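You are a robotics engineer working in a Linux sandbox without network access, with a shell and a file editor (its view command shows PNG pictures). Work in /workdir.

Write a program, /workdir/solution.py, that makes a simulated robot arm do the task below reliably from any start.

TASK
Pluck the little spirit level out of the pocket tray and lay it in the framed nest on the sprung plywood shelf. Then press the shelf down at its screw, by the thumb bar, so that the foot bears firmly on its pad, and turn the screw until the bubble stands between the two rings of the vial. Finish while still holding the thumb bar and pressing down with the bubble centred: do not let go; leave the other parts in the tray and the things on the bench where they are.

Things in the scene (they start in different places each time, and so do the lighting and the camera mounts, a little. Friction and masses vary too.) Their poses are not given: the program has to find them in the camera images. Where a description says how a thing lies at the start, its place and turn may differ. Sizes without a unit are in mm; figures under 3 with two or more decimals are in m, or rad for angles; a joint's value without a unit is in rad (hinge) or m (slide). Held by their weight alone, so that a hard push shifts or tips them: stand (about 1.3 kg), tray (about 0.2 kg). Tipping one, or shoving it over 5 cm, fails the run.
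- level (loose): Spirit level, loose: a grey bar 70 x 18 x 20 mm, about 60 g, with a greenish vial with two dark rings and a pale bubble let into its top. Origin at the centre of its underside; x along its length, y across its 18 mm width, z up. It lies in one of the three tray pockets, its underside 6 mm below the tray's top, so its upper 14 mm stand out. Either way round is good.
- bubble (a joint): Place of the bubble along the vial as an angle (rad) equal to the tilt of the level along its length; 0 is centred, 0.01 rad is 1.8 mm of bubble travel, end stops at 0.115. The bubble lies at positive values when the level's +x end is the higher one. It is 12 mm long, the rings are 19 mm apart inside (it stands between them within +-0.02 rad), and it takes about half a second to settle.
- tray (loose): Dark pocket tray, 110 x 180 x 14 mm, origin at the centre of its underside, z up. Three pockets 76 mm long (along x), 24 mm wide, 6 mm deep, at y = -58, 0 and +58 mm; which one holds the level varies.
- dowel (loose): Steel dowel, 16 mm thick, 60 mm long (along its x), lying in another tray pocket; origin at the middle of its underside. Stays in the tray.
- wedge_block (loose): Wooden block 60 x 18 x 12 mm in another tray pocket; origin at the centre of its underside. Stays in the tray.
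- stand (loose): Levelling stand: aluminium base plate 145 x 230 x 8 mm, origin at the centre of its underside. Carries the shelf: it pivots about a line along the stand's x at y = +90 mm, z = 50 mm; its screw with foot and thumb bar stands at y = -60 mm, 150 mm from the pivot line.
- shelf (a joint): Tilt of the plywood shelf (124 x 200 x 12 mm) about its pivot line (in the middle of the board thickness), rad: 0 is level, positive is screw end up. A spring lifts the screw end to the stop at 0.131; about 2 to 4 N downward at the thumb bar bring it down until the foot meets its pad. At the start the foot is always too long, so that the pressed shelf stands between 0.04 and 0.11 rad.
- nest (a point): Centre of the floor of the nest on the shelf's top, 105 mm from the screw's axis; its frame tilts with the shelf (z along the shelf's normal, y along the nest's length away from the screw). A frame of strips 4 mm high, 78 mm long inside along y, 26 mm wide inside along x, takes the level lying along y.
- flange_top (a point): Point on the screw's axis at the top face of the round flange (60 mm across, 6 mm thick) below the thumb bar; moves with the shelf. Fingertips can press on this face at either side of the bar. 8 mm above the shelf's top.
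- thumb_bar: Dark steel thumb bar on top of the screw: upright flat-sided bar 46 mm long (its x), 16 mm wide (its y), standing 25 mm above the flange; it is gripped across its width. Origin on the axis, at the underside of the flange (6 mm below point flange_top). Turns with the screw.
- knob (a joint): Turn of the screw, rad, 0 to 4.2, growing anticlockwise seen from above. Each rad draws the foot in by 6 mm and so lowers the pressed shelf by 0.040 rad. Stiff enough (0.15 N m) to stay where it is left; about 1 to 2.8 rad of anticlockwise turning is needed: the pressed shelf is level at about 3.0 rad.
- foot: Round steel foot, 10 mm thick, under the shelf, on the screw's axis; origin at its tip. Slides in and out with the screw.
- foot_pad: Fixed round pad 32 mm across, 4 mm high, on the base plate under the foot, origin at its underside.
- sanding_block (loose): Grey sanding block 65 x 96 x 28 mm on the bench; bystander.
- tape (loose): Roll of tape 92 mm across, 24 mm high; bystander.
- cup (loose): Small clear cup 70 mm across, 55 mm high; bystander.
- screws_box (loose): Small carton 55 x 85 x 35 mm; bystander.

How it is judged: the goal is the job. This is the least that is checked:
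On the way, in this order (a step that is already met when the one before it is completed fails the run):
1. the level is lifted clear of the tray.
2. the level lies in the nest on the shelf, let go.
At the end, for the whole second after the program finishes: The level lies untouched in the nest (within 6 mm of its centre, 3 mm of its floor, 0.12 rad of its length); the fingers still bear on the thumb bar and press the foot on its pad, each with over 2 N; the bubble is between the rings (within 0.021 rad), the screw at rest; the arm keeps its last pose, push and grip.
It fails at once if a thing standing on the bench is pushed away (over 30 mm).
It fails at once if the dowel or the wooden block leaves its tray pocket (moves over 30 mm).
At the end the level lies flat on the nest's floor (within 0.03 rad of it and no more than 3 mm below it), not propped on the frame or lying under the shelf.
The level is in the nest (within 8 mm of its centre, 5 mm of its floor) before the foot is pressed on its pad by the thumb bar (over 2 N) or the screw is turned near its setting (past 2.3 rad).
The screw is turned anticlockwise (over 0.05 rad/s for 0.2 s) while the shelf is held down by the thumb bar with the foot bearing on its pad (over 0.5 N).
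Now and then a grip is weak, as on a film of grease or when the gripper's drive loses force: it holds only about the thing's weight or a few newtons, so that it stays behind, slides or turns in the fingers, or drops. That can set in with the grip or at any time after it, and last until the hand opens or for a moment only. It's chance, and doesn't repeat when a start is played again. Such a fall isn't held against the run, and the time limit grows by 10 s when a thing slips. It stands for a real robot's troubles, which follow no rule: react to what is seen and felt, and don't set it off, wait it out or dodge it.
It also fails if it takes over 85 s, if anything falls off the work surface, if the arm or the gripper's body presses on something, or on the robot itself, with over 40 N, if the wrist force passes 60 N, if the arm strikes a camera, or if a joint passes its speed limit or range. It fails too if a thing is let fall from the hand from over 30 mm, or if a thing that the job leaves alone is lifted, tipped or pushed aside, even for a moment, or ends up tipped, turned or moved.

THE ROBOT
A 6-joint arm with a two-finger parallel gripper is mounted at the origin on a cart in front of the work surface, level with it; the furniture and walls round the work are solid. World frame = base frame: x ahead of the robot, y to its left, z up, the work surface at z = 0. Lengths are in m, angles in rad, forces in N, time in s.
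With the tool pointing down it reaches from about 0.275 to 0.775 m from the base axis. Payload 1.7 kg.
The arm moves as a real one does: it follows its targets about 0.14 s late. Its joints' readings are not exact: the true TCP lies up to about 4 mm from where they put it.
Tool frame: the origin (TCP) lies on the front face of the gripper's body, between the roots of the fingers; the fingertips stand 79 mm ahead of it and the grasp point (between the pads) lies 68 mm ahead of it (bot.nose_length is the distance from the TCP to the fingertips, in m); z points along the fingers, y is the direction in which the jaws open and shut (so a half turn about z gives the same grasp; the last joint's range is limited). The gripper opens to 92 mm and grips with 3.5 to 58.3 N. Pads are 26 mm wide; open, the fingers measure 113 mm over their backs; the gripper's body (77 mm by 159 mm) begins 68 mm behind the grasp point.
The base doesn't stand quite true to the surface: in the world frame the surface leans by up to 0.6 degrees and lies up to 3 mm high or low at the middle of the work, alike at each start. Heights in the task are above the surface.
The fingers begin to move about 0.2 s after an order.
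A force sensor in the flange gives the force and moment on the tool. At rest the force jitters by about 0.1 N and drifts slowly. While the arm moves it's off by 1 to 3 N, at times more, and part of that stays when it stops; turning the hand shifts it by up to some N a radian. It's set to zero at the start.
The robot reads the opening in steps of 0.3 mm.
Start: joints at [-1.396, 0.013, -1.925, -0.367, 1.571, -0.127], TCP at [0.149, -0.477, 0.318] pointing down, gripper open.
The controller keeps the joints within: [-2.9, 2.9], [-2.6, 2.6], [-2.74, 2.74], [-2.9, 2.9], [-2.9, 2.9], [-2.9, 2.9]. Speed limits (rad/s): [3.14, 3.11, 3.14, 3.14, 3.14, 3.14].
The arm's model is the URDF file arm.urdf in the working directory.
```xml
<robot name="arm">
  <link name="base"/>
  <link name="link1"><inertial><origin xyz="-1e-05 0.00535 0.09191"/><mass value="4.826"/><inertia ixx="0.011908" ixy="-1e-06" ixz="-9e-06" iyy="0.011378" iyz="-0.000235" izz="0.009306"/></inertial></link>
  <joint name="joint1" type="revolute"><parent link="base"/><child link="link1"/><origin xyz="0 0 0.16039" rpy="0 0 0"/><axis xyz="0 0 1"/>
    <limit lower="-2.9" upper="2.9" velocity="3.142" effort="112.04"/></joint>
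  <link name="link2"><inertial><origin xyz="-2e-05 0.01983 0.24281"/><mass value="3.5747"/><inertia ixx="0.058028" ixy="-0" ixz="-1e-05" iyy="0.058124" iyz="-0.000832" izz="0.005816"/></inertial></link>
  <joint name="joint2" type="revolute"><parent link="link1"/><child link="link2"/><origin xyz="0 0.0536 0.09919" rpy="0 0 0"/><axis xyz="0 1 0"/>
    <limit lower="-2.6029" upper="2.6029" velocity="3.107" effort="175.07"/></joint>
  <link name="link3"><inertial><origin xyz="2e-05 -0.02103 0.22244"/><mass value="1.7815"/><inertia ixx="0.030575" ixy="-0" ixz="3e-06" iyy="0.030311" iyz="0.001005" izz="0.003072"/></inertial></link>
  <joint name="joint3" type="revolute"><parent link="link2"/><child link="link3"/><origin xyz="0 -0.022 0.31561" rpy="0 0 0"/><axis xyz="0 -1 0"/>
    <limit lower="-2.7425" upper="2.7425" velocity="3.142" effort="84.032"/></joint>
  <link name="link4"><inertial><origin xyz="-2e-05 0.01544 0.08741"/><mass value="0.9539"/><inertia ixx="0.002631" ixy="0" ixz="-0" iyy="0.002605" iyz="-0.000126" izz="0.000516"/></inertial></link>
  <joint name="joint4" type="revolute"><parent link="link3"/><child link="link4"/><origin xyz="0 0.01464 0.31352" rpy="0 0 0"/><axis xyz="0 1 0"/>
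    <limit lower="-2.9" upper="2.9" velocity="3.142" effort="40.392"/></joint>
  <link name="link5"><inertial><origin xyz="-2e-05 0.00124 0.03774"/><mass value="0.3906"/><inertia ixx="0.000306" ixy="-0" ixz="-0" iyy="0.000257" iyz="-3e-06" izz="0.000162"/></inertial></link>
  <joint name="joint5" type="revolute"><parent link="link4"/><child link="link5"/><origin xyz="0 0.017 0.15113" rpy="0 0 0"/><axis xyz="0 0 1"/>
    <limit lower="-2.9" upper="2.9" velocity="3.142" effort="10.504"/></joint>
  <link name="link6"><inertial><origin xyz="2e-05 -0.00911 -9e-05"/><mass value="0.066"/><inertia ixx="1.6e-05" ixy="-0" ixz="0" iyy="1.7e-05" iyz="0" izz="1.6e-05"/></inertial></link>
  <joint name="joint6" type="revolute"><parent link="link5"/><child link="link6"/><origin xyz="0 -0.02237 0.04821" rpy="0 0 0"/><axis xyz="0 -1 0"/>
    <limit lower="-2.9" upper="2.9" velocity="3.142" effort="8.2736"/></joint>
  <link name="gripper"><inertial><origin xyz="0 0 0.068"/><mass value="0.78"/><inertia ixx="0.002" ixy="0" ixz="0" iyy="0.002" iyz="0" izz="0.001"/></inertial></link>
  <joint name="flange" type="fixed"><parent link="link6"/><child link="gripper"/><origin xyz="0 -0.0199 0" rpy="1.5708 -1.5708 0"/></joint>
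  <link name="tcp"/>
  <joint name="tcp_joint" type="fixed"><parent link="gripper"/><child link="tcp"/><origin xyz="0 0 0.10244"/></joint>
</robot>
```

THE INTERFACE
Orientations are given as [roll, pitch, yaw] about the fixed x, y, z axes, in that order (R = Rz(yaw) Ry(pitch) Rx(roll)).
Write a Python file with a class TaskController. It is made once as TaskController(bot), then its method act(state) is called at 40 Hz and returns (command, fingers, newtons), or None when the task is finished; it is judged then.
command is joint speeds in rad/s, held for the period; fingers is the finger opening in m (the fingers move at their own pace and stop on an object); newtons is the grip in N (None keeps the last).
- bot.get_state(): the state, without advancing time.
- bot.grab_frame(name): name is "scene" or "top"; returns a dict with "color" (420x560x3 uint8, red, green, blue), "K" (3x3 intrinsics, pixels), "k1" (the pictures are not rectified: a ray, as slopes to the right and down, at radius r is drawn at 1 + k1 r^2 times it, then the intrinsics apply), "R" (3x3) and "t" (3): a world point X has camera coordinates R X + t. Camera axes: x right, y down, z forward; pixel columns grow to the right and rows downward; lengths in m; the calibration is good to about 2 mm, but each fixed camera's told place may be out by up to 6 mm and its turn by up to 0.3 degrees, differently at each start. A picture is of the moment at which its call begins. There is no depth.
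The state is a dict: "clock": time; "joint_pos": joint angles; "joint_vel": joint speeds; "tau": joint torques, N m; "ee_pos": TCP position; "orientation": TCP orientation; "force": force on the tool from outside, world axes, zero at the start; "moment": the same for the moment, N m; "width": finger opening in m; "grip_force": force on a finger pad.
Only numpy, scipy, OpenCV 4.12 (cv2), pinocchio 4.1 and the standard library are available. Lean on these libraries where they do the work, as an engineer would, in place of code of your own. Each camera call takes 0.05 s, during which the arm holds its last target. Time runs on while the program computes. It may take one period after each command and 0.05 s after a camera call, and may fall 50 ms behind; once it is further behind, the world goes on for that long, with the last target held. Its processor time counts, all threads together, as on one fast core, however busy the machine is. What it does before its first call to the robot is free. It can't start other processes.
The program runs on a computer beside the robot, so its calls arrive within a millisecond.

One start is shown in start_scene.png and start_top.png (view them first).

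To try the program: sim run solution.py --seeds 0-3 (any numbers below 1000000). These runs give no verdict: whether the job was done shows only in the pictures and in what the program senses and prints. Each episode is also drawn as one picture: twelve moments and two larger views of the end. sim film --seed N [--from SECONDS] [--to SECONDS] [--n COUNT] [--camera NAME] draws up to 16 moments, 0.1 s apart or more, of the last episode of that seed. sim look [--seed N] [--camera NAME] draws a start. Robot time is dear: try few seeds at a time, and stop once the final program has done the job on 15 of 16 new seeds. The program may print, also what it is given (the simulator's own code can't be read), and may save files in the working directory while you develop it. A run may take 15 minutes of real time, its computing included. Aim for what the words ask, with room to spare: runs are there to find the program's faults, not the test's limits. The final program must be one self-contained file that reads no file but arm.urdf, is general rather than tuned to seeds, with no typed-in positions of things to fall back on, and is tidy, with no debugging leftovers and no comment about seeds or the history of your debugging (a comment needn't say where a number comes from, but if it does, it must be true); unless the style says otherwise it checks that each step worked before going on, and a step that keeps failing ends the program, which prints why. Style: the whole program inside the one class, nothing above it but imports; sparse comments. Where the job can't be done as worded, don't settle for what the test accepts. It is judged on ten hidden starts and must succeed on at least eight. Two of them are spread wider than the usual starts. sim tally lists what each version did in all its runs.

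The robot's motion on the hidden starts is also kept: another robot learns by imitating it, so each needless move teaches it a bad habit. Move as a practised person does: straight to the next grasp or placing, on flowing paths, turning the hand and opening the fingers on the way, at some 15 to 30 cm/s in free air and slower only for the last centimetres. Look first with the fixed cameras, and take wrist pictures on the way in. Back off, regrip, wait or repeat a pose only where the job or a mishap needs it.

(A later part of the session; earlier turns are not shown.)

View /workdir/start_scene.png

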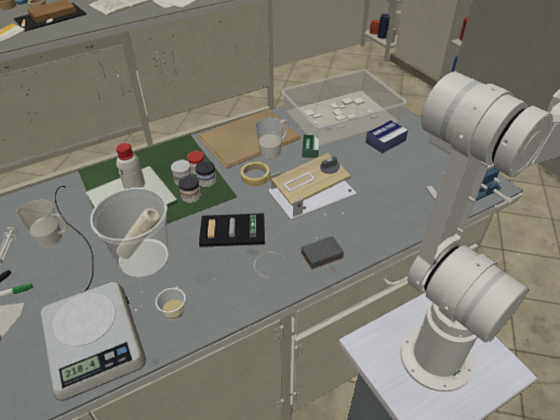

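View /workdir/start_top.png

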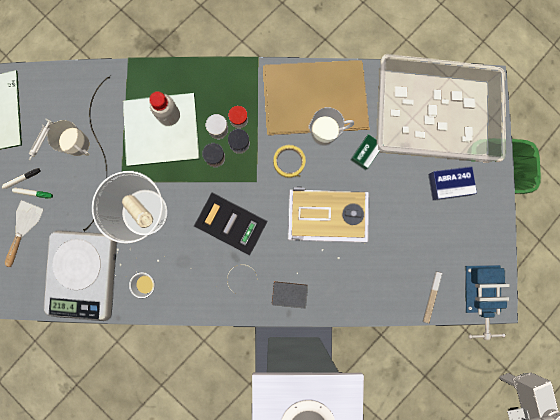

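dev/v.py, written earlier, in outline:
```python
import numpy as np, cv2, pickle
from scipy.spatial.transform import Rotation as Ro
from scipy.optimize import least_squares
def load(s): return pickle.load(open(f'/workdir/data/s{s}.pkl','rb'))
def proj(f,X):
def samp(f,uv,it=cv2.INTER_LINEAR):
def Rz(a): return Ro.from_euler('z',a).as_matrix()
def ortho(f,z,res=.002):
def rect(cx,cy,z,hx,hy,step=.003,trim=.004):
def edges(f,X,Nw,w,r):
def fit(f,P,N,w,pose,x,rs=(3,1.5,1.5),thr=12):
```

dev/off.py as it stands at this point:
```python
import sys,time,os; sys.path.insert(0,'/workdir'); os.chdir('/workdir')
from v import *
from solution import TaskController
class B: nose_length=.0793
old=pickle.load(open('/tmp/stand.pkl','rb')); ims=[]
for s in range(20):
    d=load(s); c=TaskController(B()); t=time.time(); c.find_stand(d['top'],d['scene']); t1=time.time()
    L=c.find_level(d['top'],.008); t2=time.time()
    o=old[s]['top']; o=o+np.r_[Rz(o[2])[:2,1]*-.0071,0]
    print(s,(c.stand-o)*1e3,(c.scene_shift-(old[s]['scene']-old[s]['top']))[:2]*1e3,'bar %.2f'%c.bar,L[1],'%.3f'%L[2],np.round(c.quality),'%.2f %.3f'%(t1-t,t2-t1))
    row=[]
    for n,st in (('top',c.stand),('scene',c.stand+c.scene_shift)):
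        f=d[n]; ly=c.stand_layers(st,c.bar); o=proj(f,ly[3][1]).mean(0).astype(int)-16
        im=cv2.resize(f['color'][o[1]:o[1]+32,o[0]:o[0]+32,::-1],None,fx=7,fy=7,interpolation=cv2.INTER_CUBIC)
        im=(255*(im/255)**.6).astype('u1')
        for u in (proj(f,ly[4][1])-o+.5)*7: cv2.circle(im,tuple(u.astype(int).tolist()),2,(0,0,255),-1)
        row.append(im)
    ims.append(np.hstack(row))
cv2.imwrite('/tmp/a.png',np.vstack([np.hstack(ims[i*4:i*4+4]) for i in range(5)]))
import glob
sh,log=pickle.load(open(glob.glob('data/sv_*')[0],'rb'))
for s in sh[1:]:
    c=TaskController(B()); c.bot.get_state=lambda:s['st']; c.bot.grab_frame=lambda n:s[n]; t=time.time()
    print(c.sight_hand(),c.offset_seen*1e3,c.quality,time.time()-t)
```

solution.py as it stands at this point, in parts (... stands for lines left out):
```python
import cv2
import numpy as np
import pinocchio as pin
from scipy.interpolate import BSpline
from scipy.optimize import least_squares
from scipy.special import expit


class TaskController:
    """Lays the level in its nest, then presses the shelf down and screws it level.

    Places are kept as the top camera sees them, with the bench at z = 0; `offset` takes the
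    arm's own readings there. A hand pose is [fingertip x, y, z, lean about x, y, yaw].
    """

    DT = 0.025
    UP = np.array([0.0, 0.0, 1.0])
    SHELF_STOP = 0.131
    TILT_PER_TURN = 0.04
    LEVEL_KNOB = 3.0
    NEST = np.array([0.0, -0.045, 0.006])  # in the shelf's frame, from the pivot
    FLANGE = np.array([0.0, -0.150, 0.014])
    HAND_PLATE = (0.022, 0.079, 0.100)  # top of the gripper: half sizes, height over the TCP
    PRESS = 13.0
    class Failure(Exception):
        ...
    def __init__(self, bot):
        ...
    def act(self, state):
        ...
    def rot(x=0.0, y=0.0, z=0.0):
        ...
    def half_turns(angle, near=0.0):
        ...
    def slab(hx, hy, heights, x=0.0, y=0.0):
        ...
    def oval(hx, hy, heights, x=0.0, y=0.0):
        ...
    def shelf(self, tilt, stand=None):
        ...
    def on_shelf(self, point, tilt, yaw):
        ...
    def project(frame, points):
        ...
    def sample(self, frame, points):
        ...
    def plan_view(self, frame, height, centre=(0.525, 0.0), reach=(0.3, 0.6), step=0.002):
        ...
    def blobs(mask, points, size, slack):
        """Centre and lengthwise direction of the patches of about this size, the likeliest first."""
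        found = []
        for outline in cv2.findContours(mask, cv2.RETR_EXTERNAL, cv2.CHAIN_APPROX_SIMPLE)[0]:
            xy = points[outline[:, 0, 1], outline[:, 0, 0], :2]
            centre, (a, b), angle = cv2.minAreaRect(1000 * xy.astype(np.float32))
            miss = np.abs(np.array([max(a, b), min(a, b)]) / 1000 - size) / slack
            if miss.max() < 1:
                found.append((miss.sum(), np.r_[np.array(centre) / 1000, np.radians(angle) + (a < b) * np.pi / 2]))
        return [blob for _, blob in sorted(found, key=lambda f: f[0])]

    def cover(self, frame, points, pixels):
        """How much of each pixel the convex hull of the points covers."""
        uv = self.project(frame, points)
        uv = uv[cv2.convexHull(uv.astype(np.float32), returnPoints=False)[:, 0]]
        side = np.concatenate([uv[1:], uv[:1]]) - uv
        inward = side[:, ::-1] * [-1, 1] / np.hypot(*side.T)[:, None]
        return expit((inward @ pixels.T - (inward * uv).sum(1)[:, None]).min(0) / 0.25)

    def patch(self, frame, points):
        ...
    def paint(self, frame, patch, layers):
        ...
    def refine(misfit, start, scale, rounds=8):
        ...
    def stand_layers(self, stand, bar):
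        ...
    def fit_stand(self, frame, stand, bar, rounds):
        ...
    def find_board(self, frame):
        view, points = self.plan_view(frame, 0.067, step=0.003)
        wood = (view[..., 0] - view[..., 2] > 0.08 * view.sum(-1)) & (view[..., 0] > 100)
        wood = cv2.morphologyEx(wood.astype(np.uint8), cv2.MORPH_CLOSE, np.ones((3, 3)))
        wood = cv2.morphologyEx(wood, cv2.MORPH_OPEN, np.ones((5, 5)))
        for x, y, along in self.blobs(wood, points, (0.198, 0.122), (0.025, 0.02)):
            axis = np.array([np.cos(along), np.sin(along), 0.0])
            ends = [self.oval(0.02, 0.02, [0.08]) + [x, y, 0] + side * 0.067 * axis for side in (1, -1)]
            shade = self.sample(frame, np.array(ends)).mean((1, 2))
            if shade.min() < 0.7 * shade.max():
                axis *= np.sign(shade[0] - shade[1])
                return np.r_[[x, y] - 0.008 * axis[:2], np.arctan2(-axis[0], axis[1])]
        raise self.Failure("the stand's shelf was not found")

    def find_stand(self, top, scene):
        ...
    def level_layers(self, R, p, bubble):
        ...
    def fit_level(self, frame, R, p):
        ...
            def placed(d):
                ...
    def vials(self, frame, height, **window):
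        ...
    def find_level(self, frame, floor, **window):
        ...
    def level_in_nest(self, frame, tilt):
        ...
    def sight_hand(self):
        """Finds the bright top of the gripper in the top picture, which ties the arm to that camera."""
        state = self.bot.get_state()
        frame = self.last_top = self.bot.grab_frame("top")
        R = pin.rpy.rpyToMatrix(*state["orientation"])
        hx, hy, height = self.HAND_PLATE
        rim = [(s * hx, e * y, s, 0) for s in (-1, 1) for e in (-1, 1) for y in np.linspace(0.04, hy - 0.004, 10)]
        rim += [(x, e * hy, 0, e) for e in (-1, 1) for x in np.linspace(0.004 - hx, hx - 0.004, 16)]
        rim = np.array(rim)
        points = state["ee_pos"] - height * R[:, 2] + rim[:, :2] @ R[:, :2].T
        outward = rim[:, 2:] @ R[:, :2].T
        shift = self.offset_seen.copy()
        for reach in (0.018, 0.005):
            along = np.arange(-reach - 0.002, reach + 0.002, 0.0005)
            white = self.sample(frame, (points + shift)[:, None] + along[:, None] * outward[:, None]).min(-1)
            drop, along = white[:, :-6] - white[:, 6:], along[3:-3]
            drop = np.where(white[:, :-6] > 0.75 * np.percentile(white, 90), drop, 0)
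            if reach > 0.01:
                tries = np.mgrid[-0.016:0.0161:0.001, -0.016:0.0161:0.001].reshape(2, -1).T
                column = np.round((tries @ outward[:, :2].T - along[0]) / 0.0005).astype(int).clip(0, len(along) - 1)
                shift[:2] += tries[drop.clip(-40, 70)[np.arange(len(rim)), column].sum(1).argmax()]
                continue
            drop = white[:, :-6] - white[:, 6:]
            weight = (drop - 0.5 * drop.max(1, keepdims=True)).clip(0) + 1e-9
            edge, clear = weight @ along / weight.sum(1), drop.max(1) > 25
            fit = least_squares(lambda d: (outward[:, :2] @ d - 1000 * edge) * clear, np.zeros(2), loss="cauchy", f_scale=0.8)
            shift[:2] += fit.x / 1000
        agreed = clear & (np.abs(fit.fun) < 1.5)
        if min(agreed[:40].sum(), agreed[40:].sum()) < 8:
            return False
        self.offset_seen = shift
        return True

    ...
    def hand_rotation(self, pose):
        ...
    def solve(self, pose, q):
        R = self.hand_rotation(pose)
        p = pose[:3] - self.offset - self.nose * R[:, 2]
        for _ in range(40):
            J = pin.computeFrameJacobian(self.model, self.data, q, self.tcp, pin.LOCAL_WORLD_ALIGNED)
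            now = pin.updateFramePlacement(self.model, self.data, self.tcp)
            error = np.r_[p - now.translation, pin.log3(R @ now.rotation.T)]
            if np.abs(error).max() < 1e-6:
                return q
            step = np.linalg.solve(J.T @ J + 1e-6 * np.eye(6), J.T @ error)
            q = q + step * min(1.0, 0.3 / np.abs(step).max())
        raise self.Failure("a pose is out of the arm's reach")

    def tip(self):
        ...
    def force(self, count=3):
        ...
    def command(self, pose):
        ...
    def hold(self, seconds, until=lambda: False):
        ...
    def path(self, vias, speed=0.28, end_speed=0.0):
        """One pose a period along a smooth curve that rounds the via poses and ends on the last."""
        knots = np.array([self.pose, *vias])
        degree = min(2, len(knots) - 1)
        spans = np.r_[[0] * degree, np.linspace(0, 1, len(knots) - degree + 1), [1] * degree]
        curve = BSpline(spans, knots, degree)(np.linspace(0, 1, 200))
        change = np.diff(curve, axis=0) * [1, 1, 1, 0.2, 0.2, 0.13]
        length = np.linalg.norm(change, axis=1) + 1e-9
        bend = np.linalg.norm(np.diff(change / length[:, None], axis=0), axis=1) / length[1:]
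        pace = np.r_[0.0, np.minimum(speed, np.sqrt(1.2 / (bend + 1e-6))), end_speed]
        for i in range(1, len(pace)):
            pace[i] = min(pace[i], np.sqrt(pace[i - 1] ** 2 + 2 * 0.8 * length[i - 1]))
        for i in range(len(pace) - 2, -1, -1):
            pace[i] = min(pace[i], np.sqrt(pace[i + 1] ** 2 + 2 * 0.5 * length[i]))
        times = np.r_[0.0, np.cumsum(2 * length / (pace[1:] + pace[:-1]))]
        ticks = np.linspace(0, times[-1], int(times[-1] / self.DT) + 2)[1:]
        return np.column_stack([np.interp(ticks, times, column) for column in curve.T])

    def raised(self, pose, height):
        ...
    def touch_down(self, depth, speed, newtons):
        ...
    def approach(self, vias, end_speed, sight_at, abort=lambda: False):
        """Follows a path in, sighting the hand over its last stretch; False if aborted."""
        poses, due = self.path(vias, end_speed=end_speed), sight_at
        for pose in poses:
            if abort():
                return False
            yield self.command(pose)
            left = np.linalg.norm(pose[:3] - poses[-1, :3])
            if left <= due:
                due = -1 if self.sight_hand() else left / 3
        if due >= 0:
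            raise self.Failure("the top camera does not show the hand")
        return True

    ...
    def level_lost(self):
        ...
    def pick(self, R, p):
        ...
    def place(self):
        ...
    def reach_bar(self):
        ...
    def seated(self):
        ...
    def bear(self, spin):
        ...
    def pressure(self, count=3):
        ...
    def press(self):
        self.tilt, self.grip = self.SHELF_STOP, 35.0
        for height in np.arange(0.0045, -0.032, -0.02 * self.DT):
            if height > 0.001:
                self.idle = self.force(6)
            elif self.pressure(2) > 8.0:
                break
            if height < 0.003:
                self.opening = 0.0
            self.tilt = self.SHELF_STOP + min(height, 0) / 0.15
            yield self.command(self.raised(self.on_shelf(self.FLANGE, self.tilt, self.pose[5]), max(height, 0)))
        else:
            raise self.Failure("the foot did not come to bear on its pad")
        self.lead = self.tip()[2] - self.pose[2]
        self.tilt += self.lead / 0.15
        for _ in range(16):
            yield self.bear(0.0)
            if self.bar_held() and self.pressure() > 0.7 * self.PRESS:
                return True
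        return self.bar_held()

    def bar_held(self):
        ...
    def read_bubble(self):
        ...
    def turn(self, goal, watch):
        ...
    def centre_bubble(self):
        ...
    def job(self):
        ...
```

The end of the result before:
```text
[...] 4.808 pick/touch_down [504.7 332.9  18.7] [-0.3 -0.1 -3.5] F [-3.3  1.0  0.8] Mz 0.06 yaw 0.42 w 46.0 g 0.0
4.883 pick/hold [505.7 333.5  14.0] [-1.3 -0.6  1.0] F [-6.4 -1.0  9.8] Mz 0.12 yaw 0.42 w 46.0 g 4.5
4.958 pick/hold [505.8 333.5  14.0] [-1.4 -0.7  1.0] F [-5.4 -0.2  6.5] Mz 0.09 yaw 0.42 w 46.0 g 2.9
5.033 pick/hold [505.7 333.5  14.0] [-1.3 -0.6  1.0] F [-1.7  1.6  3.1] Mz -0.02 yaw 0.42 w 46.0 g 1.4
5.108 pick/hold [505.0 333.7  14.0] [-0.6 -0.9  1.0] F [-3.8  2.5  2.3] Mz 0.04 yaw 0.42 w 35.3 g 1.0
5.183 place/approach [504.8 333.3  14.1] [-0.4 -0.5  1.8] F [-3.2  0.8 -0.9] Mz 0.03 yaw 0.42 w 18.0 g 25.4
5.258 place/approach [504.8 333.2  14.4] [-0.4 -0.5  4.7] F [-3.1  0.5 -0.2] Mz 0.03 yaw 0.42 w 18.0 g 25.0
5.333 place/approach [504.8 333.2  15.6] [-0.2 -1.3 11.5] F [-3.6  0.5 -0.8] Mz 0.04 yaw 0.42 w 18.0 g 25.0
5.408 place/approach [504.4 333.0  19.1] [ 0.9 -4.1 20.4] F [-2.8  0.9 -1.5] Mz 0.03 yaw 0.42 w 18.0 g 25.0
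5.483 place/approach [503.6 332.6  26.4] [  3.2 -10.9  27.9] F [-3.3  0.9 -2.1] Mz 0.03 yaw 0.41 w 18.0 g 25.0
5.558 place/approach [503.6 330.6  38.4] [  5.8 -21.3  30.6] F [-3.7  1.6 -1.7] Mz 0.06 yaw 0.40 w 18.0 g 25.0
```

```bash
cd /workdir; cat > solution.py <<'E'
import cv2
import numpy as np
import pinocchio as pin
from scipy.interpolate import BSpline
from scipy.optimize import least_squares
from scipy.special import expit


class TaskController:
    """Lays the level in its nest, then presses the shelf down and screws it level.

    Places are kept as the top camera sees them, with the bench at z = 0; `offset` takes the
    arm's own readings there. A hand pose is [fingertip x, y, z, lean about x, lean about y, yaw].
    """

    DT = 0.025
    UP = np.array([0.0, 0.0, 1.0])
    SHELF_STOP = 0.131
    TILT_PER_TURN = 0.04
    LEVEL_KNOB = 3.0
    NEST = np.array([0.0, -0.045, 0.006])  # in the shelf's frame, from the pivot
    FLANGE = np.array([0.0, -0.150, 0.014])
    HAND_PLATE = (0.022, 0.0795, 0.095)  # top of the gripper: half sizes, height over the TCP
    ROLL_LEANS = (0.47, 0.66)  # hand's lean on taking and on setting down a level that lies on its side
    PRESS = 13.0
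    CREEP = 0.018

    class Failure(Exception):
        pass

    def __init__(self, bot):
        cv2.setNumThreads(1)
        self.model = pin.buildModelFromUrdf("arm.urdf")
        self.data = self.model.createData()
        self.tcp = self.model.getFrameId("tcp")
        self.bot = bot
        self.nose = bot.nose_length
        self.offset, self.offset_seen = np.zeros(3), np.zeros(3)
        self.opening, self.grip = 0.046, 25.0
        self.forces, self.gains, self.latest = [], {}, {}
        self.scene_shift = np.zeros(3)
        self.steps = self.job()

    def act(self, state):
        self.state = state
        self.forces = self.forces[-11:] + [np.array(state["force"])]
        try:
            if np.linalg.norm(self.force()) > 45:
                raise self.Failure("the hand has run into something")
            return next(self.steps, None)
        except self.Failure as why:
            print("Stopped:", why)
            return None

    # Geometry

    @staticmethod
    def rot(x=0.0, y=0.0, z=0.0):
        return pin.exp3(np.array([x, y, z], float))

    @staticmethod
    def nearest(angle, near, period=np.pi):
        return near + (angle - near + period / 2) % period - period / 2

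    @staticmethod
    def slab(hx, hy, heights, x=0.0, y=0.0):
        return np.array([(x + a * hx, y + b * hy, z) for z in heights for a in (-1, 1) for b in (-1, 1)])

    @staticmethod
    def oval(hx, hy, heights, x=0.0):
        turn = np.arange(20) * np.pi / 10
        return np.vstack([np.c_[x + hx * np.cos(turn), hy * np.sin(turn), np.full(20, z)] for z in heights])

    def shelf(self, tilt, stand=None):
        x, y, yaw = self.stand if stand is None else stand
        turn = self.rot(z=yaw)
        return turn @ self.rot(x=-tilt), np.array([x, y, 0.0]) + turn @ [0.0, 0.09, 0.05]

    def on_shelf(self, point, tilt, yaw):
        R, p = self.shelf(tilt)
        return np.r_[p + R @ point, -tilt * R[:2, 0], yaw]

    def hand_rotation(self, pose):
        return self.rot(*pose[3:5]) @ self.rot(z=pose[5]) @ self.rot(x=np.pi)

    def hand_pose(self, tip, R):
        lean = np.cross(-self.UP, R[:, 2])
        lean /= np.sinc(np.arccos(min(1.0, -R[2, 2])) / np.pi)
        ahead = self.rot(*-lean) @ R[:, 0]
        return np.r_[tip, lean[:2], np.arctan2(ahead[1], ahead[0])]

    def raised(self, pose, height, up=None):
        up = -self.hand_rotation(pose)[:, 2] if up is None else up
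        return pose + np.r_[height * up, 0, 0, 0]

    # Pictures

    def grab(self, name):
        """A picture in which the bench is mid grey; the scene camera is brought into line with the top one."""
        frame = dict(self.bot.grab_frame(name))
        frame["color"] = frame["color"].astype(np.float32)
        if name not in self.gains:
            bench = self.plan_view(frame, 0.0, reach=(0.2, 0.35), step=0.01)[0]
            self.gains[name] = 125 / np.median(bench, (0, 1))
        frame["color"] = cv2.transform(frame["color"], np.diag(self.gains[name]))
        if name == "scene":
            frame["t"] = frame["t"] + frame["R"] @ self.scene_shift
        self.latest[name] = frame
        return frame

    @staticmethod
    def project(frame, points):
        c = points @ frame["R"].T + frame["t"]
        ray = c[..., :2] / c[..., 2:]
        ray = ray * (1 + frame["k1"] * (ray ** 2).sum(-1, keepdims=True))
        return ray * np.diag(frame["K"])[:2] + frame["K"][:2, 2]

    def sample(self, frame, points):
        uv = self.project(frame, points).astype(np.float32)
        return cv2.remap(frame["color"], uv[..., 0], uv[..., 1], cv2.INTER_LINEAR)

    def plan_view(self, frame, height, centre=(0.525, 0.0), reach=(0.3, 0.6), step=0.002):
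        """The picture laid out on a level plane; by default over all that the arm can reach."""
        x, y = np.meshgrid(*(c + np.arange(-r, r, step) for c, r in zip(centre, reach)))
        points = np.stack([x, y, np.full_like(x, height)], -1)
        return self.sample(frame, points), points

    @staticmethod
    def blobs(mask, points, size, slack, close, trim=1):
        """Centre and lengthwise direction of the patches of about this size, the likeliest first."""
        mask = cv2.morphologyEx(mask.astype(np.uint8), cv2.MORPH_CLOSE, np.ones((close, close)))
        mask = cv2.morphologyEx(mask, cv2.MORPH_OPEN, np.ones((trim, trim)))
        found = []
        for outline in cv2.findContours(mask, cv2.RETR_LIST, cv2.CHAIN_APPROX_SIMPLE)[0]:
            xy = points[outline[:, 0, 1], outline[:, 0, 0], :2]
            centre, (a, b), angle = cv2.minAreaRect(1000 * xy.astype(np.float32))
            miss = np.abs(np.array([max(a, b), min(a, b)]) / 1000 - size) / slack
            if miss.max() < 1:
                found.append((miss.sum(), np.r_[np.array(centre) / 1000, np.radians(angle) + (a < b) * np.pi / 2]))
        return [blob for _, blob in sorted(found, key=lambda f: f[0])]

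    def cover(self, frame, points, pixels):
        """How much of each pixel the convex hull of the points covers."""
        uv = self.project(frame, points)
        uv = uv[cv2.convexHull(uv.astype(np.float32), returnPoints=False)[:, 0]]
        side = np.concatenate([uv[1:], uv[:1]]) - uv
        inward = side[:, ::-1] * [-1, 1] / np.hypot(*side.T)[:, None]
        return expit((inward @ pixels.T - (inward * uv).sum(1)[:, None]).min(0) / 0.25)

    def patch(self, frame, points):
        mask = np.zeros(frame["color"].shape[:2], np.uint8)
        outline = cv2.convexHull(np.round(16 * self.project(frame, points)).astype(np.int32))
        pixels = cv2.findNonZero(cv2.fillConvexPoly(mask, outline, 1, shift=4))
        if pixels is None:
            raise self.Failure("the work is out of a camera's view")
        pixels = pixels[:, 0]
        return pixels, frame["color"][pixels[:, 1], pixels[:, 0]].astype(float)

    def paint(self, frame, patch, layers, backdrop=None):
        """Paints (paint number, points) layers over paint 0, or over a backdrop, in the colours
        that suit the patch best; gives the misfit and those colours."""
        pixels, seen = patch
        share = np.zeros((1 + max(n for n, _ in layers), len(pixels)))
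        share[0] = 1
        for n, points in layers:
            alpha = self.cover(frame, points, pixels)
            share *= 1 - alpha
            share[n] += alpha
        if backdrop is not None:
            seen = seen - share[0][:, None] * backdrop[pixels[:, 1], pixels[:, 0]]
            share[0] = 0
        colours = np.linalg.solve(share @ share.T + 1e-4 * np.eye(len(share)), share @ seen)
        return (share.T @ colours - seen).ravel(), colours

    @staticmethod
    def refine(misfit, start, scale, rounds):
        fit = least_squares(lambda d: misfit(start + (d - 1) * scale), np.ones(len(start)),
                            diff_step=0.03, max_nfev=rounds, ftol=3e-3, xtol=3e-3)
        return start + (fit.x - 1) * scale

    @staticmethod
    def greenness(colour):
        return colour[..., 1] - np.maximum(colour[..., 0], colour[..., 2])

    # The stand

    def stand_layers(self, stand, knob):
        R, p = self.shelf(self.SHELF_STOP, stand)
        nest, flange, turned = p + R @ self.NEST, p + R @ self.FLANGE, R @ self.rot(z=knob)
        on_nest = [(1, self.slab(0.018, 0.044, [0.003])), (0, self.slab(0.013, 0.039, [0.003]))]
        on_screw = [(2, self.oval(0.03, 0.03, [-0.006, 0])), (3, self.slab(0.023, 0.008, [0, 0.025])),
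                    (4, self.slab(0.023, 0.008, [0.025])), (5, self.oval(0.007, 0.007, [0.026]))]
        return [(n, nest + v @ R.T) for n, v in on_nest] + [(n, flange + v @ turned.T) for n, v in on_screw]

    def shelf_patch(self, frame, stand, points):
        R, p = self.shelf(self.SHELF_STOP, stand)
        return self.patch(frame, p + points @ R.T)

    def fit_stand(self, frame, stand, knob):
        patch = self.shelf_patch(frame, stand, self.slab(0.04, 0.09, [0.006], y=-0.085))
        return self.refine(lambda s: self.paint(frame, patch, self.stand_layers(s, knob))[0],
                           stand, np.array([0.003, 0.003, 0.03]), 5)

    def find_board(self, frame):
        view, points = self.plan_view(frame, 0.067, step=0.003)
        for warmth in (0.07, 0.11, 0.04):
            wood = (view[..., 0] - view[..., 2] > warmth * view.sum(-1)) & (view[..., 0] > 110)
            for x, y, along in self.blobs(wood, points, (0.198, 0.122), (0.025, 0.02), 3, 5):
                axis = np.array([np.cos(along), np.sin(along), 0.0])
                ends = [self.oval(0.02, 0.02, [0.08]) + [x, y, 0] + side * 0.067 * axis for side in (1, -1)]
                shade = self.sample(frame, np.array(ends)).mean((1, 2))
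                if shade.min() < 0.75 * shade.max():
                    axis *= np.sign(shade[0] - shade[1])
                    return np.r_[[x, y] - 0.008 * axis[:2], np.arctan2(-axis[0], axis[1])]
        raise self.Failure("the stand's shelf was not found")

    def find_stand(self, top, scene):
        """Sets the stand's pose, the screw's turn and how far the scene camera disagrees."""
        stand, knob = self.fit_stand(top, self.find_board(top), 0.0), 0.0
        wide = [part[::3] for part in self.shelf_patch(scene, stand, self.slab(0.055, 0.09, [0.006], y=-0.085))]
        tries = [stand + [0.007 * x, 0.007 * y, 0] for x in range(-3, 4) for y in range(-3, 4)]
        poses = [stand, min(tries, key=lambda s: np.var(self.paint(scene, wide, self.stand_layers(s, 0.0))[0]))]
        screw = self.FLANGE + self.oval(0.027, 0.027, [0, 0.025])
        for turns in (np.arange(16) * np.pi / 16, np.arange(-4, 5) * 0.03):
            poses = [self.fit_stand(f, s, knob) for f, s in zip((top, scene), poses)]
            views = [(f, self.shelf_patch(f, s, screw), s) for f, s in zip((top, scene), poses)]
            knob = min(knob + turns, key=lambda k: sum(
                np.log(np.var(self.paint(f, patch, self.stand_layers(s, k)[2:])[0])) for f, patch, s in views))
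        self.stand, self.knob = poses[0], self.nearest(knob, 1.2)
        self.scene_shift = np.r_[poses[1][:2] - poses[0][:2], 0.0]
        scene["t"] = scene["t"] + scene["R"] @ self.scene_shift

    # The level: a pose is (rotation, middle of the bar)

    def level_layers(self, R, p, bubble):
        rings = [(2, self.slab(0.001, 0.006, [0.01], x=x)) for x in (-0.0105, 0.0105)]
        layers = [(1, self.slab(0.028, 0.006, [0.009])), *rings, (3, self.oval(0.006, 0.003, [0.01], x=0.18 * bubble))]
        return [(n, p + v @ R.T) for n, v in layers]

    def fit_level(self, frame, R, p):
        """Slides and turns an upright level to match the picture: (R, p, bubble), or None."""
        travel = np.arange(-0.115, 0.116, 0.005)
        pale = self.sample(frame, (p + 0.01 * R[:, 2] + 0.18 * travel[:, None] * R[:, 0])[None])[0].min(1)
        bubble = travel[np.convolve(pale, np.ones(7), "same").argmax()]

        def moved(d):
            return R @ self.rot(z=d[2]), p + R[:, :2] @ d[:2], d[3]

        for _ in range(2):
            patch = self.patch(frame, p + self.slab(0.033, 0.0075, [0.01]) @ R.T)
            R, p, bubble = moved(self.refine(lambda d: self.paint(frame, patch, self.level_layers(*moved(d)))[0],
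                                             np.array([0, 0, 0, bubble]), np.array([0.002, 0.002, 0.05, 0.012]), 4))
        misfit, (_, vial, _, pale) = self.paint(frame, patch, self.level_layers(R, p, bubble))
        if self.greenness(vial) < max(15, 0.6 * misfit.std()):
            return None
        # Near its end stops the bubble sinks out of sight.
        in_sight = pale.min() > max(0.77 * pale[1], vial.min() + 60) and abs(bubble) < 0.1
        return R, p, bubble if in_sight else None

    def vials(self, frame, height, **window):
        view, points = self.plan_view(frame, height, **window)
        green = (self.greenness(view) > 0.05 * view.sum(-1) + 4) & (view[..., 1] > 60)
        return self.blobs(green, points, (0.053, 0.01), (0.014, 0.009), 7)

    def find_level_in_tray(self, frame):
        for x, y, yaw in self.vials(frame, 0.028):
            level = self.fit_level(frame, self.rot(z=yaw), np.array([x, y, 0.018]))
            if level and level[2] is not None and abs(level[2]) < 0.04:
                return level[:2]
        raise self.Failure("the level was not found in the tray")

    def level_in_nest(self, frame, tilt):
        """The level near the nest, with its x towards the screw."""
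        R, p = self.shelf(tilt)
        vial = p + R @ (self.NEST + 0.02 * self.UP)
        for x, y, yaw in self.vials(frame, vial[2], centre=vial[:2], reach=(0.05, 0.05)):
            shift = R.T @ (np.array([x, y, vial[2]]) - vial) * [1, 1, 0] - 0.01 * self.UP
            return self.fit_level(frame, R @ self.rot(z=self.nearest(yaw - self.stand[2], -np.pi / 2)), vial + R @ shift)
        return None

    def seated(self):
        level = self.level_in_nest(self.latest["top"], self.SHELF_STOP)
        if level is None:
            return False
        R, p = self.shelf(self.SHELF_STOP)
        miss = R.T @ (level[1] - p) - self.NEST
        return abs(miss[1]) < 0.0037 and abs(miss[0]) + 0.035 * abs(R[:, 0] @ level[0][:, 0]) < 0.004

    def without_level(self, frame, R, p):
        """The picture with the level painted out in the colour of the tray round it."""
        colour = frame["color"].copy()
        tray = np.median(self.patch(frame, p + self.slab(0.05, 0.03, [-0.004]) @ R.T)[1], 0)
        pixels = self.patch(frame, p + self.slab(0.037, 0.011, [-0.004, 0.01]) @ R.T)[0]
        colour[pixels[:, 1], pixels[:, 0]] = tray
        return colour

    def bar_layers(self, frame, R, p):
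        """The level as a plain bar with a stripe, paints 6 to 9, on each long face in view."""
        eye = -frame["R"].T @ frame["t"] - p
        layers = [(1, p + self.slab(0.035, 0.0095, [-0.0095, 0.0095]) @ R.T)]
        for k in range(4):
            face = R @ self.rot(x=k * np.pi / 2)
            if face[:, 2] @ eye > 0.2 * np.linalg.norm(eye):
                layers += [(2 + k, p + self.slab(0.035, 0.0095, [0.0095]) @ face.T),
                           (6 + k, p + self.slab(0.027, 0.005, [0.0095]) @ face.T)]
        return layers

    def find_fallen_level(self):
        """Fits a bar, in both pictures, to what has changed since the start."""
        frames = self.latest["top"], self.latest["scene"]
        backdrops = [old * np.median(f["color"][::4, ::4] / (old[::4, ::4] + 1e-3)).astype(np.float32)
                     for f, old in zip(frames, self.backdrops)]
        change = np.abs(cv2.GaussianBlur(frames[0]["color"] - backdrops[0], (0, 0), 0.7)).max(-1)
        view, points = self.plan_view(dict(frames[0], color=change), 0.03)
        eye = -frames[0]["R"].T @ frames[0]["t"]
        spots = []
        for contrast in (20, 11, 35):
            for spot in self.blobs(view > contrast, points, (0.07, 0.021), (0.025, 0.017), 5, 3):
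                if all(np.hypot(*(spot - other)[:2]) > 0.02 for other in spots):
                    spots.append(spot)

        def posed(s):
            return pin.rpy.rpyToMatrix(*s[3:]), s[:3]

        def patches(starts):
            room = self.slab(0.043, 0.016, [-0.016, 0.016]) @ posed(starts[0])[0].T
            return [self.patch(f, np.vstack([s[:3] + room for s in starts])) for f in frames]

        def painted(s, where):
            return [self.paint(f, w, self.bar_layers(f, *posed(s)), b) for f, w, b in zip(frames, where, backdrops)]

        def misfit(s, where):
            return np.concatenate([m for m, _ in painted(s, where)])

        best, level = 0.5, None
        for x, y, yaw in spots[:5]:
            ray = (np.array([x, y, 0.03]) - eye) / (0.03 - eye[2])
            starts = [np.r_[eye + (z - eye[2]) * ray, 0, 0, yaw] for z in np.arange(0.006, 0.1, 0.004)]
            where = patches(starts)
            s = min(starts, key=lambda s: np.sum(misfit(s, where) ** 2))
            where = patches([s])
            s = self.refine(lambda s: misfit(s, where), s, np.array([0.003, 0.003, 0.003, 0.15, 0.1, 0.1]), 15)
            fits = painted(s, where)
            explained = np.mean([1 - np.sum(m ** 2) / np.sum((seen - b[px[:, 1], px[:, 0]]) ** 2)
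                                 for (m, _), (px, seen), b in zip(fits, where, backdrops)])
            if explained > best:
                best, level = explained, (*posed(s), fits)
        if level is None:
            raise self.Failure("the level has slipped to where it cannot be seen")
        R, p, fits = level
        faces = [R @ self.rot(x=k * np.pi / 2) for k in range(4)]
        green = [max([self.greenness(c[6 + k]) for _, c in fits if len(c) > 6 + k] + [0]) for k in range(4)]
        if max(green) > 15:
            R = faces[np.argmax(green)]
        else:  # The vial is on the far side or underneath.
            R = min(faces, key=lambda f: f[:2, 2] @ (-frames[1]["R"].T @ frames[1]["t"] - p)[:2])
        upright = R[2, 2] > 0.7 and self.fit_level(frames[0], R, p)
        return upright[:2] if upright else (R, p)

    # The hand

    def sight_hand(self):
        """Finds the bright top of the gripper in the top picture, which ties the arm to that camera."""
        state = self.bot.get_state()
        frame = self.grab("top")
        R = pin.rpy.rpyToMatrix(*state["orientation"])
        hx, hy, height = self.HAND_PLATE
        sides = [(s * hx, e * y, s, 0) for s in (-1, 1) for e in (-1, 1) for y in np.linspace(0.04, hy - 0.004, 10)]
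        ends = [(x, e * hy, 0, e) for e in (-1, 1) for x in np.linspace(0.004 - hx, hx - 0.004, 16)]
        rim = np.array(sides + ends)
        points = state["ee_pos"] - height * R[:, 2] + rim[:, :2] @ R[:, :2].T
        outward = rim[:, 2:] @ R[:, :2].T
        shift = self.offset_seen.copy()

        def fall_off(reach):
            along = np.arange(-reach, reach, 0.0005)
            white = self.sample(frame, (points + shift)[:, None] + along[:, None] * outward[:, None]).min(-1)
            return along[3:-3], white[:, :-6] - white[:, 6:], white[:, :-6] > 0.75 * np.percentile(white, 90)

        along, drop, bright = fall_off(0.022)
        tries = np.mgrid[-18:19, -18:19].reshape(2, -1).T / 1000
        column = np.round((tries @ outward[:, :2].T - along[0]) / 0.0005).astype(int).clip(0, len(along) - 1)
        shift[:2] += tries[(drop * bright).clip(-40, 70)[np.arange(len(rim)), column].sum(1).argmax()]
        along, drop, _ = fall_off(0.007)
        weight = (drop - 0.5 * drop.max(1, keepdims=True)).clip(0) + 1e-9
        edge_mm, sharp = 1000 * weight @ along / weight.sum(1), drop.max(1) > 22
        fit = least_squares(lambda d: (outward[:, :2] @ d - edge_mm) * sharp, np.zeros(2), loss="cauchy", f_scale=0.8)
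        agreed = sharp & (np.abs(fit.fun) < 1.5)
        if min(agreed[:len(sides)].sum(), agreed[len(sides):].sum()) < 7:
            return False
        self.offset_seen = shift + np.r_[fit.x / 1000, 0]
        return True

    def solve(self, pose):
        q, R = self.q, self.hand_rotation(pose)
        p = pose[:3] - self.offset - self.nose * R[:, 2]
        for _ in range(40):
            J = pin.computeFrameJacobian(self.model, self.data, q, self.tcp, pin.LOCAL_WORLD_ALIGNED)
            now = pin.updateFramePlacement(self.model, self.data, self.tcp)
            error = np.r_[p - now.translation, pin.log3(R @ now.rotation.T)]
            if np.abs(error).max() < 1e-6:
                return q
            step = np.linalg.solve(J.T @ J + 1e-6 * np.eye(6), J.T @ error)
            q = q + step * min(1.0, 0.3 / np.abs(step).max())
        raise self.Failure("a pose is out of the arm's reach")

    def tip(self):
        R = pin.rpy.rpyToMatrix(*self.state["orientation"])
        return self.state["ee_pos"] + self.nose * R[:, 2] + self.offset

    def force(self, count=3):
        return np.mean(self.forces[-count:], 0)

    def command(self, pose):
        self.offset += np.clip(0.25 * (self.offset_seen - self.offset), -0.001, 0.001)
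        self.pose = np.array(pose, float)
        limit = self.model.upperPositionLimit - 0.02
        speed = (self.solve(self.pose).clip(-limit, limit) - self.q) / self.DT
        speed /= max(1.0, np.abs(speed).max() / 2.6)
        self.q = self.q + speed * self.DT
        return speed, self.opening, self.grip

    def hold(self, seconds, until=lambda: False):
        for _ in range(round(seconds / self.DT)):
            if until():
                return
            yield self.command(self.pose)

    def path(self, vias, speed=0.28, end_speed=0.0):
        """One pose a period along a smooth curve that rounds the via poses and ends on the last."""
        knots = np.array([self.pose, *vias])
        degree = min(2, len(knots) - 1)
        spans = np.r_[[0] * degree, np.linspace(0, 1, len(knots) - degree + 1), [1] * degree]
        curve = BSpline(spans, knots, degree)(np.linspace(0, 1, 200))
        change = np.diff(curve, axis=0) * [1, 1, 1, 0.2, 0.2, 0.14]
        length = np.linalg.norm(change, axis=1) + 1e-9
        bend = np.linalg.norm(np.diff(change / length[:, None], axis=0), axis=1) / length[1:]
        pace = np.r_[0.0, np.clip(np.sqrt(1.2 / (bend + 1e-6)), 0.02, speed), end_speed]
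        for i in range(1, len(pace)):
            pace[i] = min(pace[i], np.sqrt(pace[i - 1] ** 2 + 2 * 0.8 * length[i - 1]))
        for i in range(len(pace) - 2, -1, -1):
            pace[i] = min(pace[i], np.sqrt(pace[i + 1] ** 2 + 2 * 0.5 * length[i]))
        times = np.r_[0.0, np.cumsum(2 * length / (pace[1:] + pace[:-1]))]
        ticks = np.linspace(0, times[-1], int(times[-1] / self.DT) + 2)[1:]
        return np.column_stack([np.interp(ticks, times, column) for column in curve.T])

    def move(self, vias, speed=0.28):
        for pose in self.path(vias, speed):
            yield self.command(pose)

    def approach(self, vias, sight_at, abort=lambda: False):
        """Follows a path down to creeping speed, sighting the hand on its last stretch; False if aborted."""
        poses = self.path(vias, end_speed=self.CREEP)
        due = sight_at if np.hypot(*poses[-1, 3:5]) < 0.2 else -1
        for pose in poses:
            if abort():
                return False
            yield self.command(pose)
            left = np.linalg.norm(pose[:3] - poses[-1, :3])
            if left <= due:
                due = -1 if self.sight_hand() else left / 3
        if due >= 0 and not self.offset_seen[:2].any():
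            raise self.Failure("the top camera does not show the hand")
        return True

    def touch_down(self, depth, up):
        """Creeps down until something bears; tells whether it did."""
        for i in range(round(depth / self.CREEP / self.DT)):
            if i < 6:
                idle = self.force(6)
            elif (self.force(2) - idle) @ up > 2.0:
                self.pose = self.raised(self.pose, (self.tip() - self.pose[:3]) @ up, up)
                return True
            yield self.command(self.raised(self.pose, -self.CREEP * self.DT, up))
        return False

    def clear_of(self, height):
        return self.raised(self.pose, max(height - self.pose[2], 0.0), self.UP)

    # Moving the level

    def grasp_for(self, R, p):
        """Across an upright level; by the ends, leaning towards its vial, if it has to be rolled over."""
        bearing = np.arctan2(p[1], p[0]) - 0.12
        up = self.UP - R[2, 0] * R[:, 0]
        up /= np.linalg.norm(up)
        across = np.cross(up, R[:, 0])
        if R[2, 2] > 0.7:
            grasp = self.hand_pose(p - 0.004 * up, np.c_[R[:, 0], -across, -up])
            grasp[5] = self.nearest(grasp[5], bearing - 0.5)
            return grasp, up
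        for side in np.array([-1, 1]) * np.copysign(1, across @ R[:, 2]):
            hand = np.c_[side * across, side * R[:, 0], -up] @ self.rot(y=self.ROLL_LEANS[0])
            grasp = self.hand_pose(p + 0.0005 * up, hand)
            grasp[5] = self.nearest(grasp[5], bearing, 2 * np.pi)
            if abs(grasp[5] - bearing) < 2.75:
                break
        return grasp, up

    def level_lost(self):
        return self.state["width"] < self.held_width - 0.006

    def close_on_level(self):
        for _ in range(2):
            self.opening = 0.0
            yield from self.hold(0.2)
            yield from self.hold(0.5, lambda: self.level_lost() or (
                self.state["width"] < self.held_width + 0.003 and self.state["grip_force"] > 0.7 * self.grip))
            if self.level_lost() or self.state["grip_force"] > 0.5 * self.grip:
                break
            self.opening = self.held_width + 0.014
            yield from self.hold(0.45)
        return self.opening == 0 and abs(self.state["width"] - self.held_width) < 0.005

    def pick(self, level, in_pocket):
        grasp, up = self.grasp_for(*level)
        self.rolling = level[0][2, 2] <= 0.7
        self.held_width = 0.07 if self.rolling else 0.018
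        self.opening = 0.088 if self.rolling else 0.046 if in_pocket else 0.036
        over = self.raised(grasp, max(0.17 - grasp[2], 0.08) + 0.03 * in_pocket, self.UP)
        over[:2] += 0.15 * in_pocket * (self.pose[:2] - grasp[:2])
        yield from self.approach([over, self.raised(grasp, 0.05, up), self.raised(grasp, 0.012, up)], 0.04)
        touched = yield from self.touch_down(0.022 if in_pocket else 0.012, up)
        if touched and in_pocket:  # The fingertips are on the tray, which gives the bench's height.
            self.offset[2] = self.offset_seen[2] = self.offset[2] + grasp[2] - self.pose[2]
            self.pose[2] = grasp[2]
        self.pose = self.raised(self.pose, 0.001 * touched, up)
        return (yield from self.close_on_level())

    def place(self):
        """Carries the level to the nest and lets it go; True if it was laid down upright."""
        R, p = self.shelf(self.SHELF_STOP)
        if self.rolling:  # Set down on an edge past its tipping point, it falls upright.
            seat = self.hand_pose(p + R @ (self.NEST + [-0.005, 0, 0.013]),
                                  R @ self.rot(y=self.ROLL_LEANS[1]) @ self.rot(x=np.pi))
        else:
            yaw = self.nearest(self.stand[2] - np.pi / 2, -np.pi / 2)
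            seat = self.on_shelf(self.NEST + 0.006 * self.UP, self.SHELF_STOP, yaw)
        vias = [self.clear_of(seat[2] + 0.055)] + [self.raised(seat, h, R[:, 2]) for h in (0.055, 0.025, 0.011)]
        if not (yield from self.approach(vias, 0.025, self.level_lost)):
            return False
        landed = yield from self.touch_down(0.019, R[:, 2])
        self.opening = self.held_width + 0.018
        yield from self.hold(0.6, lambda: self.state["width"] > self.held_width + 0.008)
        return landed and not self.rolling

    def stand_back(self):
        """Swings the hand out of both cameras' way and looks."""
        lifted = self.clear_of(0.15)
        turn = self.rot(z=-0.17 / np.hypot(*lifted[:2]))
        aside = np.r_[turn @ lifted[:3], 0, 0, np.clip(lifted[5], -2.0, 0.5)]
        aside[:2] *= min(1.0, 0.6 / np.hypot(*aside[:2]))
        aside[2] = 0.18
        yield from self.move([lifted, aside])
        yield from self.hold(0.25)
        self.grab("top")
        self.grab("scene")

    def lay_level(self, level):
        for attempt in range(5):
            laid = (yield from self.pick(level, attempt == 0)) and (yield from self.place())
            if not laid:
                if self.opening == 0 and not self.level_lost():
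                    self.opening = min(self.state["width"] + 0.016, 0.092)
                    yield from self.hold(0.35)
                yield from self.stand_back()
            if laid or self.seated():
                yield from self.reach_bar()
                if self.seated():
                    return
                yield from self.stand_back()
            level = self.find_fallen_level()
            print("The level is not in its nest; fetching it again.")
        raise self.Failure("the level could not be laid in its nest")

    # Working the screw

    def over_bar(self):
        """The hand on the flange of the raised shelf, turned to leave the last joint the most room."""
        pose = self.on_shelf(self.FLANGE, self.SHELF_STOP, self.pose[5])
        least = pose[5] + self.solve(pose)[5] - 2.84
        pose[5] = self.nearest(self.stand[2] + self.knob, least + np.pi / 2)
        return pose

    def reach_bar(self):
        pose = self.over_bar()
        self.opening = 0.036
        vias = [self.clear_of(pose[2] + 0.048)] + [self.raised(pose, h) for h in (0.06, 0.03, 0.005)]
        yield from self.approach(vias, 0.03)

    def pressure(self, count=3):
        return (self.force(count) - self.idle)[2]

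    def bar_held(self):
        return abs(self.state["width"] - 0.016) < 0.003 and self.state["grip_force"] > 0.5 * self.grip

    def bear(self, spin):
        """One period of turning the screw at this rate, with the shelf held down on its foot."""
        self.knob += spin * self.DT
        self.tilt -= self.TILT_PER_TURN * spin * self.DT
        pose = self.on_shelf(self.FLANGE, self.tilt, self.pose[5] + spin * self.DT)
        self.lead[:2] += 3.0 * (pose[:2] - self.tip()[:2]) * self.DT
        self.lead[:2] = self.lead[:2].clip(-0.004, 0.004)
        self.lead[2] += np.clip(0.0006 * (self.pressure() - self.PRESS), -0.01, 0.01) * self.DT
        return self.command(pose + np.r_[self.lead, 0, 0, 0])

    def press(self):
        """Closes on the bar while going down along the shelf's arc until the foot bears."""
        self.grip = 35.0
        for height in np.arange(0.0045, -0.032, -self.CREEP * self.DT):
            if height > 0.001:
                self.idle = self.force(6)
            elif self.pressure(2) > 7.5:
                break
            if height < 0.003:
                self.opening = 0.0
            self.tilt = self.SHELF_STOP + min(height, 0) / 0.15
            yield self.command(self.raised(self.on_shelf(self.FLANGE, self.tilt, self.pose[5]), max(height, 0)))
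        else:
            raise self.Failure("the foot did not come to bear on its pad")
        self.lead = (self.pose[2] - self.tip()[2]) * self.UP
        self.tilt -= self.lead[2] / 0.15
        for _ in range(20):
            yield self.bear(0.0)
            if self.bar_held() and self.pressure() > 0.7 * self.PRESS:
                break
        return self.bar_held()

    def read_bubble(self):
        level = self.level_in_nest(self.grab("top"), self.tilt)
        return level and level[2]

    def turn(self, goal, watch):
        """Turns the screw to this setting, if asked amending it by the bubble on the way."""
        spin = 0.0
        while abs(goal - self.knob) > 0.01:
            if not self.bar_held() or self.q[5] * np.sign(self.knob - goal) > 2.86:
                return False
            left = goal - self.knob
            spin += np.clip(np.sign(left) * min(1.2, np.sqrt(4.0 * abs(left))) - spin, -0.1, 0.08)
            yield self.bear(spin)
            if watch and left < 0.55:
                watch, bubble = False, self.read_bubble()
                if bubble is not None:
                    goal = self.knob + max(bubble / self.TILT_PER_TURN - 0.22 * spin, spin ** 2 / 6)
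        return True

    def centre_bubble(self):
        goal = self.LEVEL_KNOB
        for attempt in range(6):
            if not (yield from self.turn(goal, attempt == 0)):
                return False
            for _ in range(24):
                yield self.bear(0.0)
            bubble = self.read_bubble()
            if not self.bar_held():
                return False
            if bubble is not None and abs(bubble) < 0.009:
                if self.pressure(8) > 0.7 * self.PRESS:
                    return True
                goal = self.knob
            else:
                goal = min(self.knob + (self.tilt if bubble is None else bubble) / self.TILT_PER_TURN, 4.1)
        raise self.Failure("the bubble is not seen to settle between the rings")

    def retake_bar(self):
        """Lets the shelf up and opens the hand, winding it back if the last joint has run out."""
        yaw = self.nearest(self.state["orientation"][2], self.pose[5]) - max(self.state["width"] - 0.016, 0) / 0.03
        self.knob += yaw - self.pose[5]
        self.opening = 0.036
        yield from self.move([self.raised(self.on_shelf(self.FLANGE, self.SHELF_STOP, yaw), 0.005)], 0.06)
        yield from self.hold(0.15)
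        if self.q[5] - (self.LEVEL_KNOB - self.knob) < -2.6 and abs(self.over_bar()[5] - yaw) > 1:
            yield from self.move([self.raised(self.pose, 0.035)])
            yield from self.reach_bar()

    def job(self):
        self.q = np.array(self.state["joint_pos"])
        self.pose = np.r_[self.tip(), 0.0, 0.0, self.state["orientation"][2]]
        top, scene = self.grab("top"), self.grab("scene")
        self.find_stand(top, scene)
        level = self.find_level_in_tray(top)
        self.backdrops = [self.without_level(frame, *level) for frame in (top, scene)]
        yield from self.lay_level(level)
        for _ in range(4):
            if (yield from self.press()) and (yield from self.centre_bubble()):
                print("Done: the bubble is between the rings and the shelf is held down.")
                return
            print("Taking a new hold of the thumb bar.")
            yield from self.retake_bar()
        raise self.Failure("the thumb bar could not be kept in the grip")
E
python3 - <<'E'
s=open('/workdir/dev/wrap.txt').read()
s=s.replace("(R.T@(r[1]-p)-s.NEST)","(R.T@(r[1]-p)-s.NEST)").replace("(s.pose[5]-s.stand[2]+np.pi)),getattr(s,'quality',''))","s.knob))")
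s=s.replace("    def act(s, st):","""    def find_fallen_level(s):
        r=Base.find_fallen_level(s); s.say('fallen',r[1].round(4),'x',r[0][:,0].round(2),'z',r[0][:,2].round(2)); return r
    def act(s, st):""")
open('/workdir/dev/wrap.txt','w').write(s)
E
cat > dev/off.py <<'E'
import sys,time,os; sys.path.insert(0,'/workdir'); os.chdir('/workdir')
from v import *
from solution import TaskController
rng=np.random.default_rng(0)
def ctl(get):
    class B:
        nose_length=.0793
        def grab_frame(s,n): return get(n)
    return TaskController(B())
for s in range(20):
    d=load(s); ref=None; line=''
    for k in range(4):
        g=np.ones(3) if k==0 else rng.uniform(.85,1.15,3)*[1,.55,1.3,.8][k]
        c=ctl(lambda n:dict(d[n],color=(d[n]['color']*g+rng.normal(0,2*(k>0),(420,560,3))).clip(0,255).astype('u1')))
        try:
            top,sc=c.grab('top'),c.grab('scene'); c.find_stand(top,sc); L=c.find_level_in_tray(top)
            r=np.r_[c.stand*1e3,L[1][:2]*1e3,c.knob*10]
            if ref is None: ref=r; line+='knob %.2f '%c.knob
            else: line+=str((r-ref).round(1))
        except c.Failure as e: line+=' FAIL %s '%e
    print(s,line)
E
cd dev; python3 off.py
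```

```text
0 knob 0.56 [ 0.  -0.  -0.  -0.  -0.  -0.3][-0.  -0.1  0.1 -0.  -0.   0. ][ 0. -0.  0. -0.  0.  0.]
1 knob 1.18 [-0.  -0.  -0.2  0.  -0.   0. ][-0.1 -0.   0.7  0.   0.1  0.3][-0.  -0.   0.1  0.   0.   0. ]
2 knob 1.12 [ 0.  -0.  -0.2 -0.   0.   0. ] FAIL the stand's shelf was not found [ 0.  -0.   0.   0.1  0.   0. ]
3 knob 1.77 [-0.   0.   0.2  0.1 -0.   0. ][-0.1  0.   1.7 -0.   0.1  0. ][-0.  -0.   0.1  0.   0.   0. ]
4 knob 1.27 [ 0.  -0.  -0.   0.1  0.   0. ][ 0.  -0.   0.5 -0.1 -0.1  0. ][ 0.  0. -0. -0. -0.  0.]
5 knob 0.76 [-0.  0. -0.  0. -0.  0.][-0.   0.   0.2 -0.   0.   0. ][-0.  -0.   0.1 -0.  -0.   0. ]
6 knob 0.56 [-0.   0.  -0.1 -0.1  0.   0. ][-0.  0.  0.  0. -0.  0.][-0.  0.  0.  0.  0.  0.]
7 knob 0.59 [ 0.   0.   0.1  0.  -0.   0. ][-0.1  0.   0.4  0.1 -0.   0. ][ 0.  -0.  -0.1 -0.  -0.   0. ]
8 knob 0.59 [ 0.   0.   0.1 -0.  -0.   0. ][-0.  -0.   1.2 -0.1 -0.1  0. ][ 0.  -0.  -0.2  0.   0.   0. ]
9 knob 1.48 [ 0.   0.  -0.1 -0.   0.   0. ][ 0.1 -0.1 -1.  -0.   0.1  0. ][-0.  -0.  -0.2 -0.  -0.   0. ]
10 knob 1.60 [0.  0.  0.  0.1 0.  0. ][-0.1  0.   2.8  0.   0.1  0. ][0. 0. 0. 0. 0. 0.]
11 knob 1.15 [ 0.   0.  -0.2 -0.  -0.   0. ][ 0.  -0.1 -0.6 -0.1 -0.1  0. ][ 0. -0.  0. -0. -0.  0.]
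12 knob 1.74 [ 0.   0.  -0.1 -0.  -0.   0. ][-0.   0.   0.9 -0.  -0.1  0. ][-0. -0. -0. -0.  0.  0.]
13 knob 1.48 [ 0.  -0.  -0.  -0.1 -0.   0.3][-0.  -0.   0.4 -0.   0.   0. ][-0.  -0.   0.1 -0.  -0.   0. ]
14 knob 1.63 [ 0.  -0.   0.1  0.   0.   0. ][-0.2 -0.1  2.4 -0.   0.   0. ][ 0.  0. -0.  0.  0.  0.]
15 knob 1.68 [ 0.  -0.  -0.2 -0.   0.   0. ][ 0. -0. -1. -0.  0.  0.][ 0. -0.  0. -0.  0.  0.]
16 knob 0.79 [ 0. -0. -0. -0. -0.  0.][ 0.1 -0.  -1.5 -0.1  0.1  0. ][ 0.  -0.  -0.2  0.   0.   0. ]
17 knob 1.21 [ 0.  -0.  -0.1  0.   0.   0. ][-0.  -0.  -0.1  0.   0.   0. ][-0.  -0.  -0.2  0.   0.  -0.3]
18 knob 1.30 [-0.   0.   0.2 -0.  -0.   0. ][ 0.   0.   0.6  0.   0.  -0.3][-0.   0.   0.2 -0.  -0.  -0.3]
19 knob 0.48 [ 0.  0. -0.  0.  0.  0.][0.  0.  0.4 0.  0.  0. ][ 0.  -0.  -0.1 -0.   0.   0. ]
```

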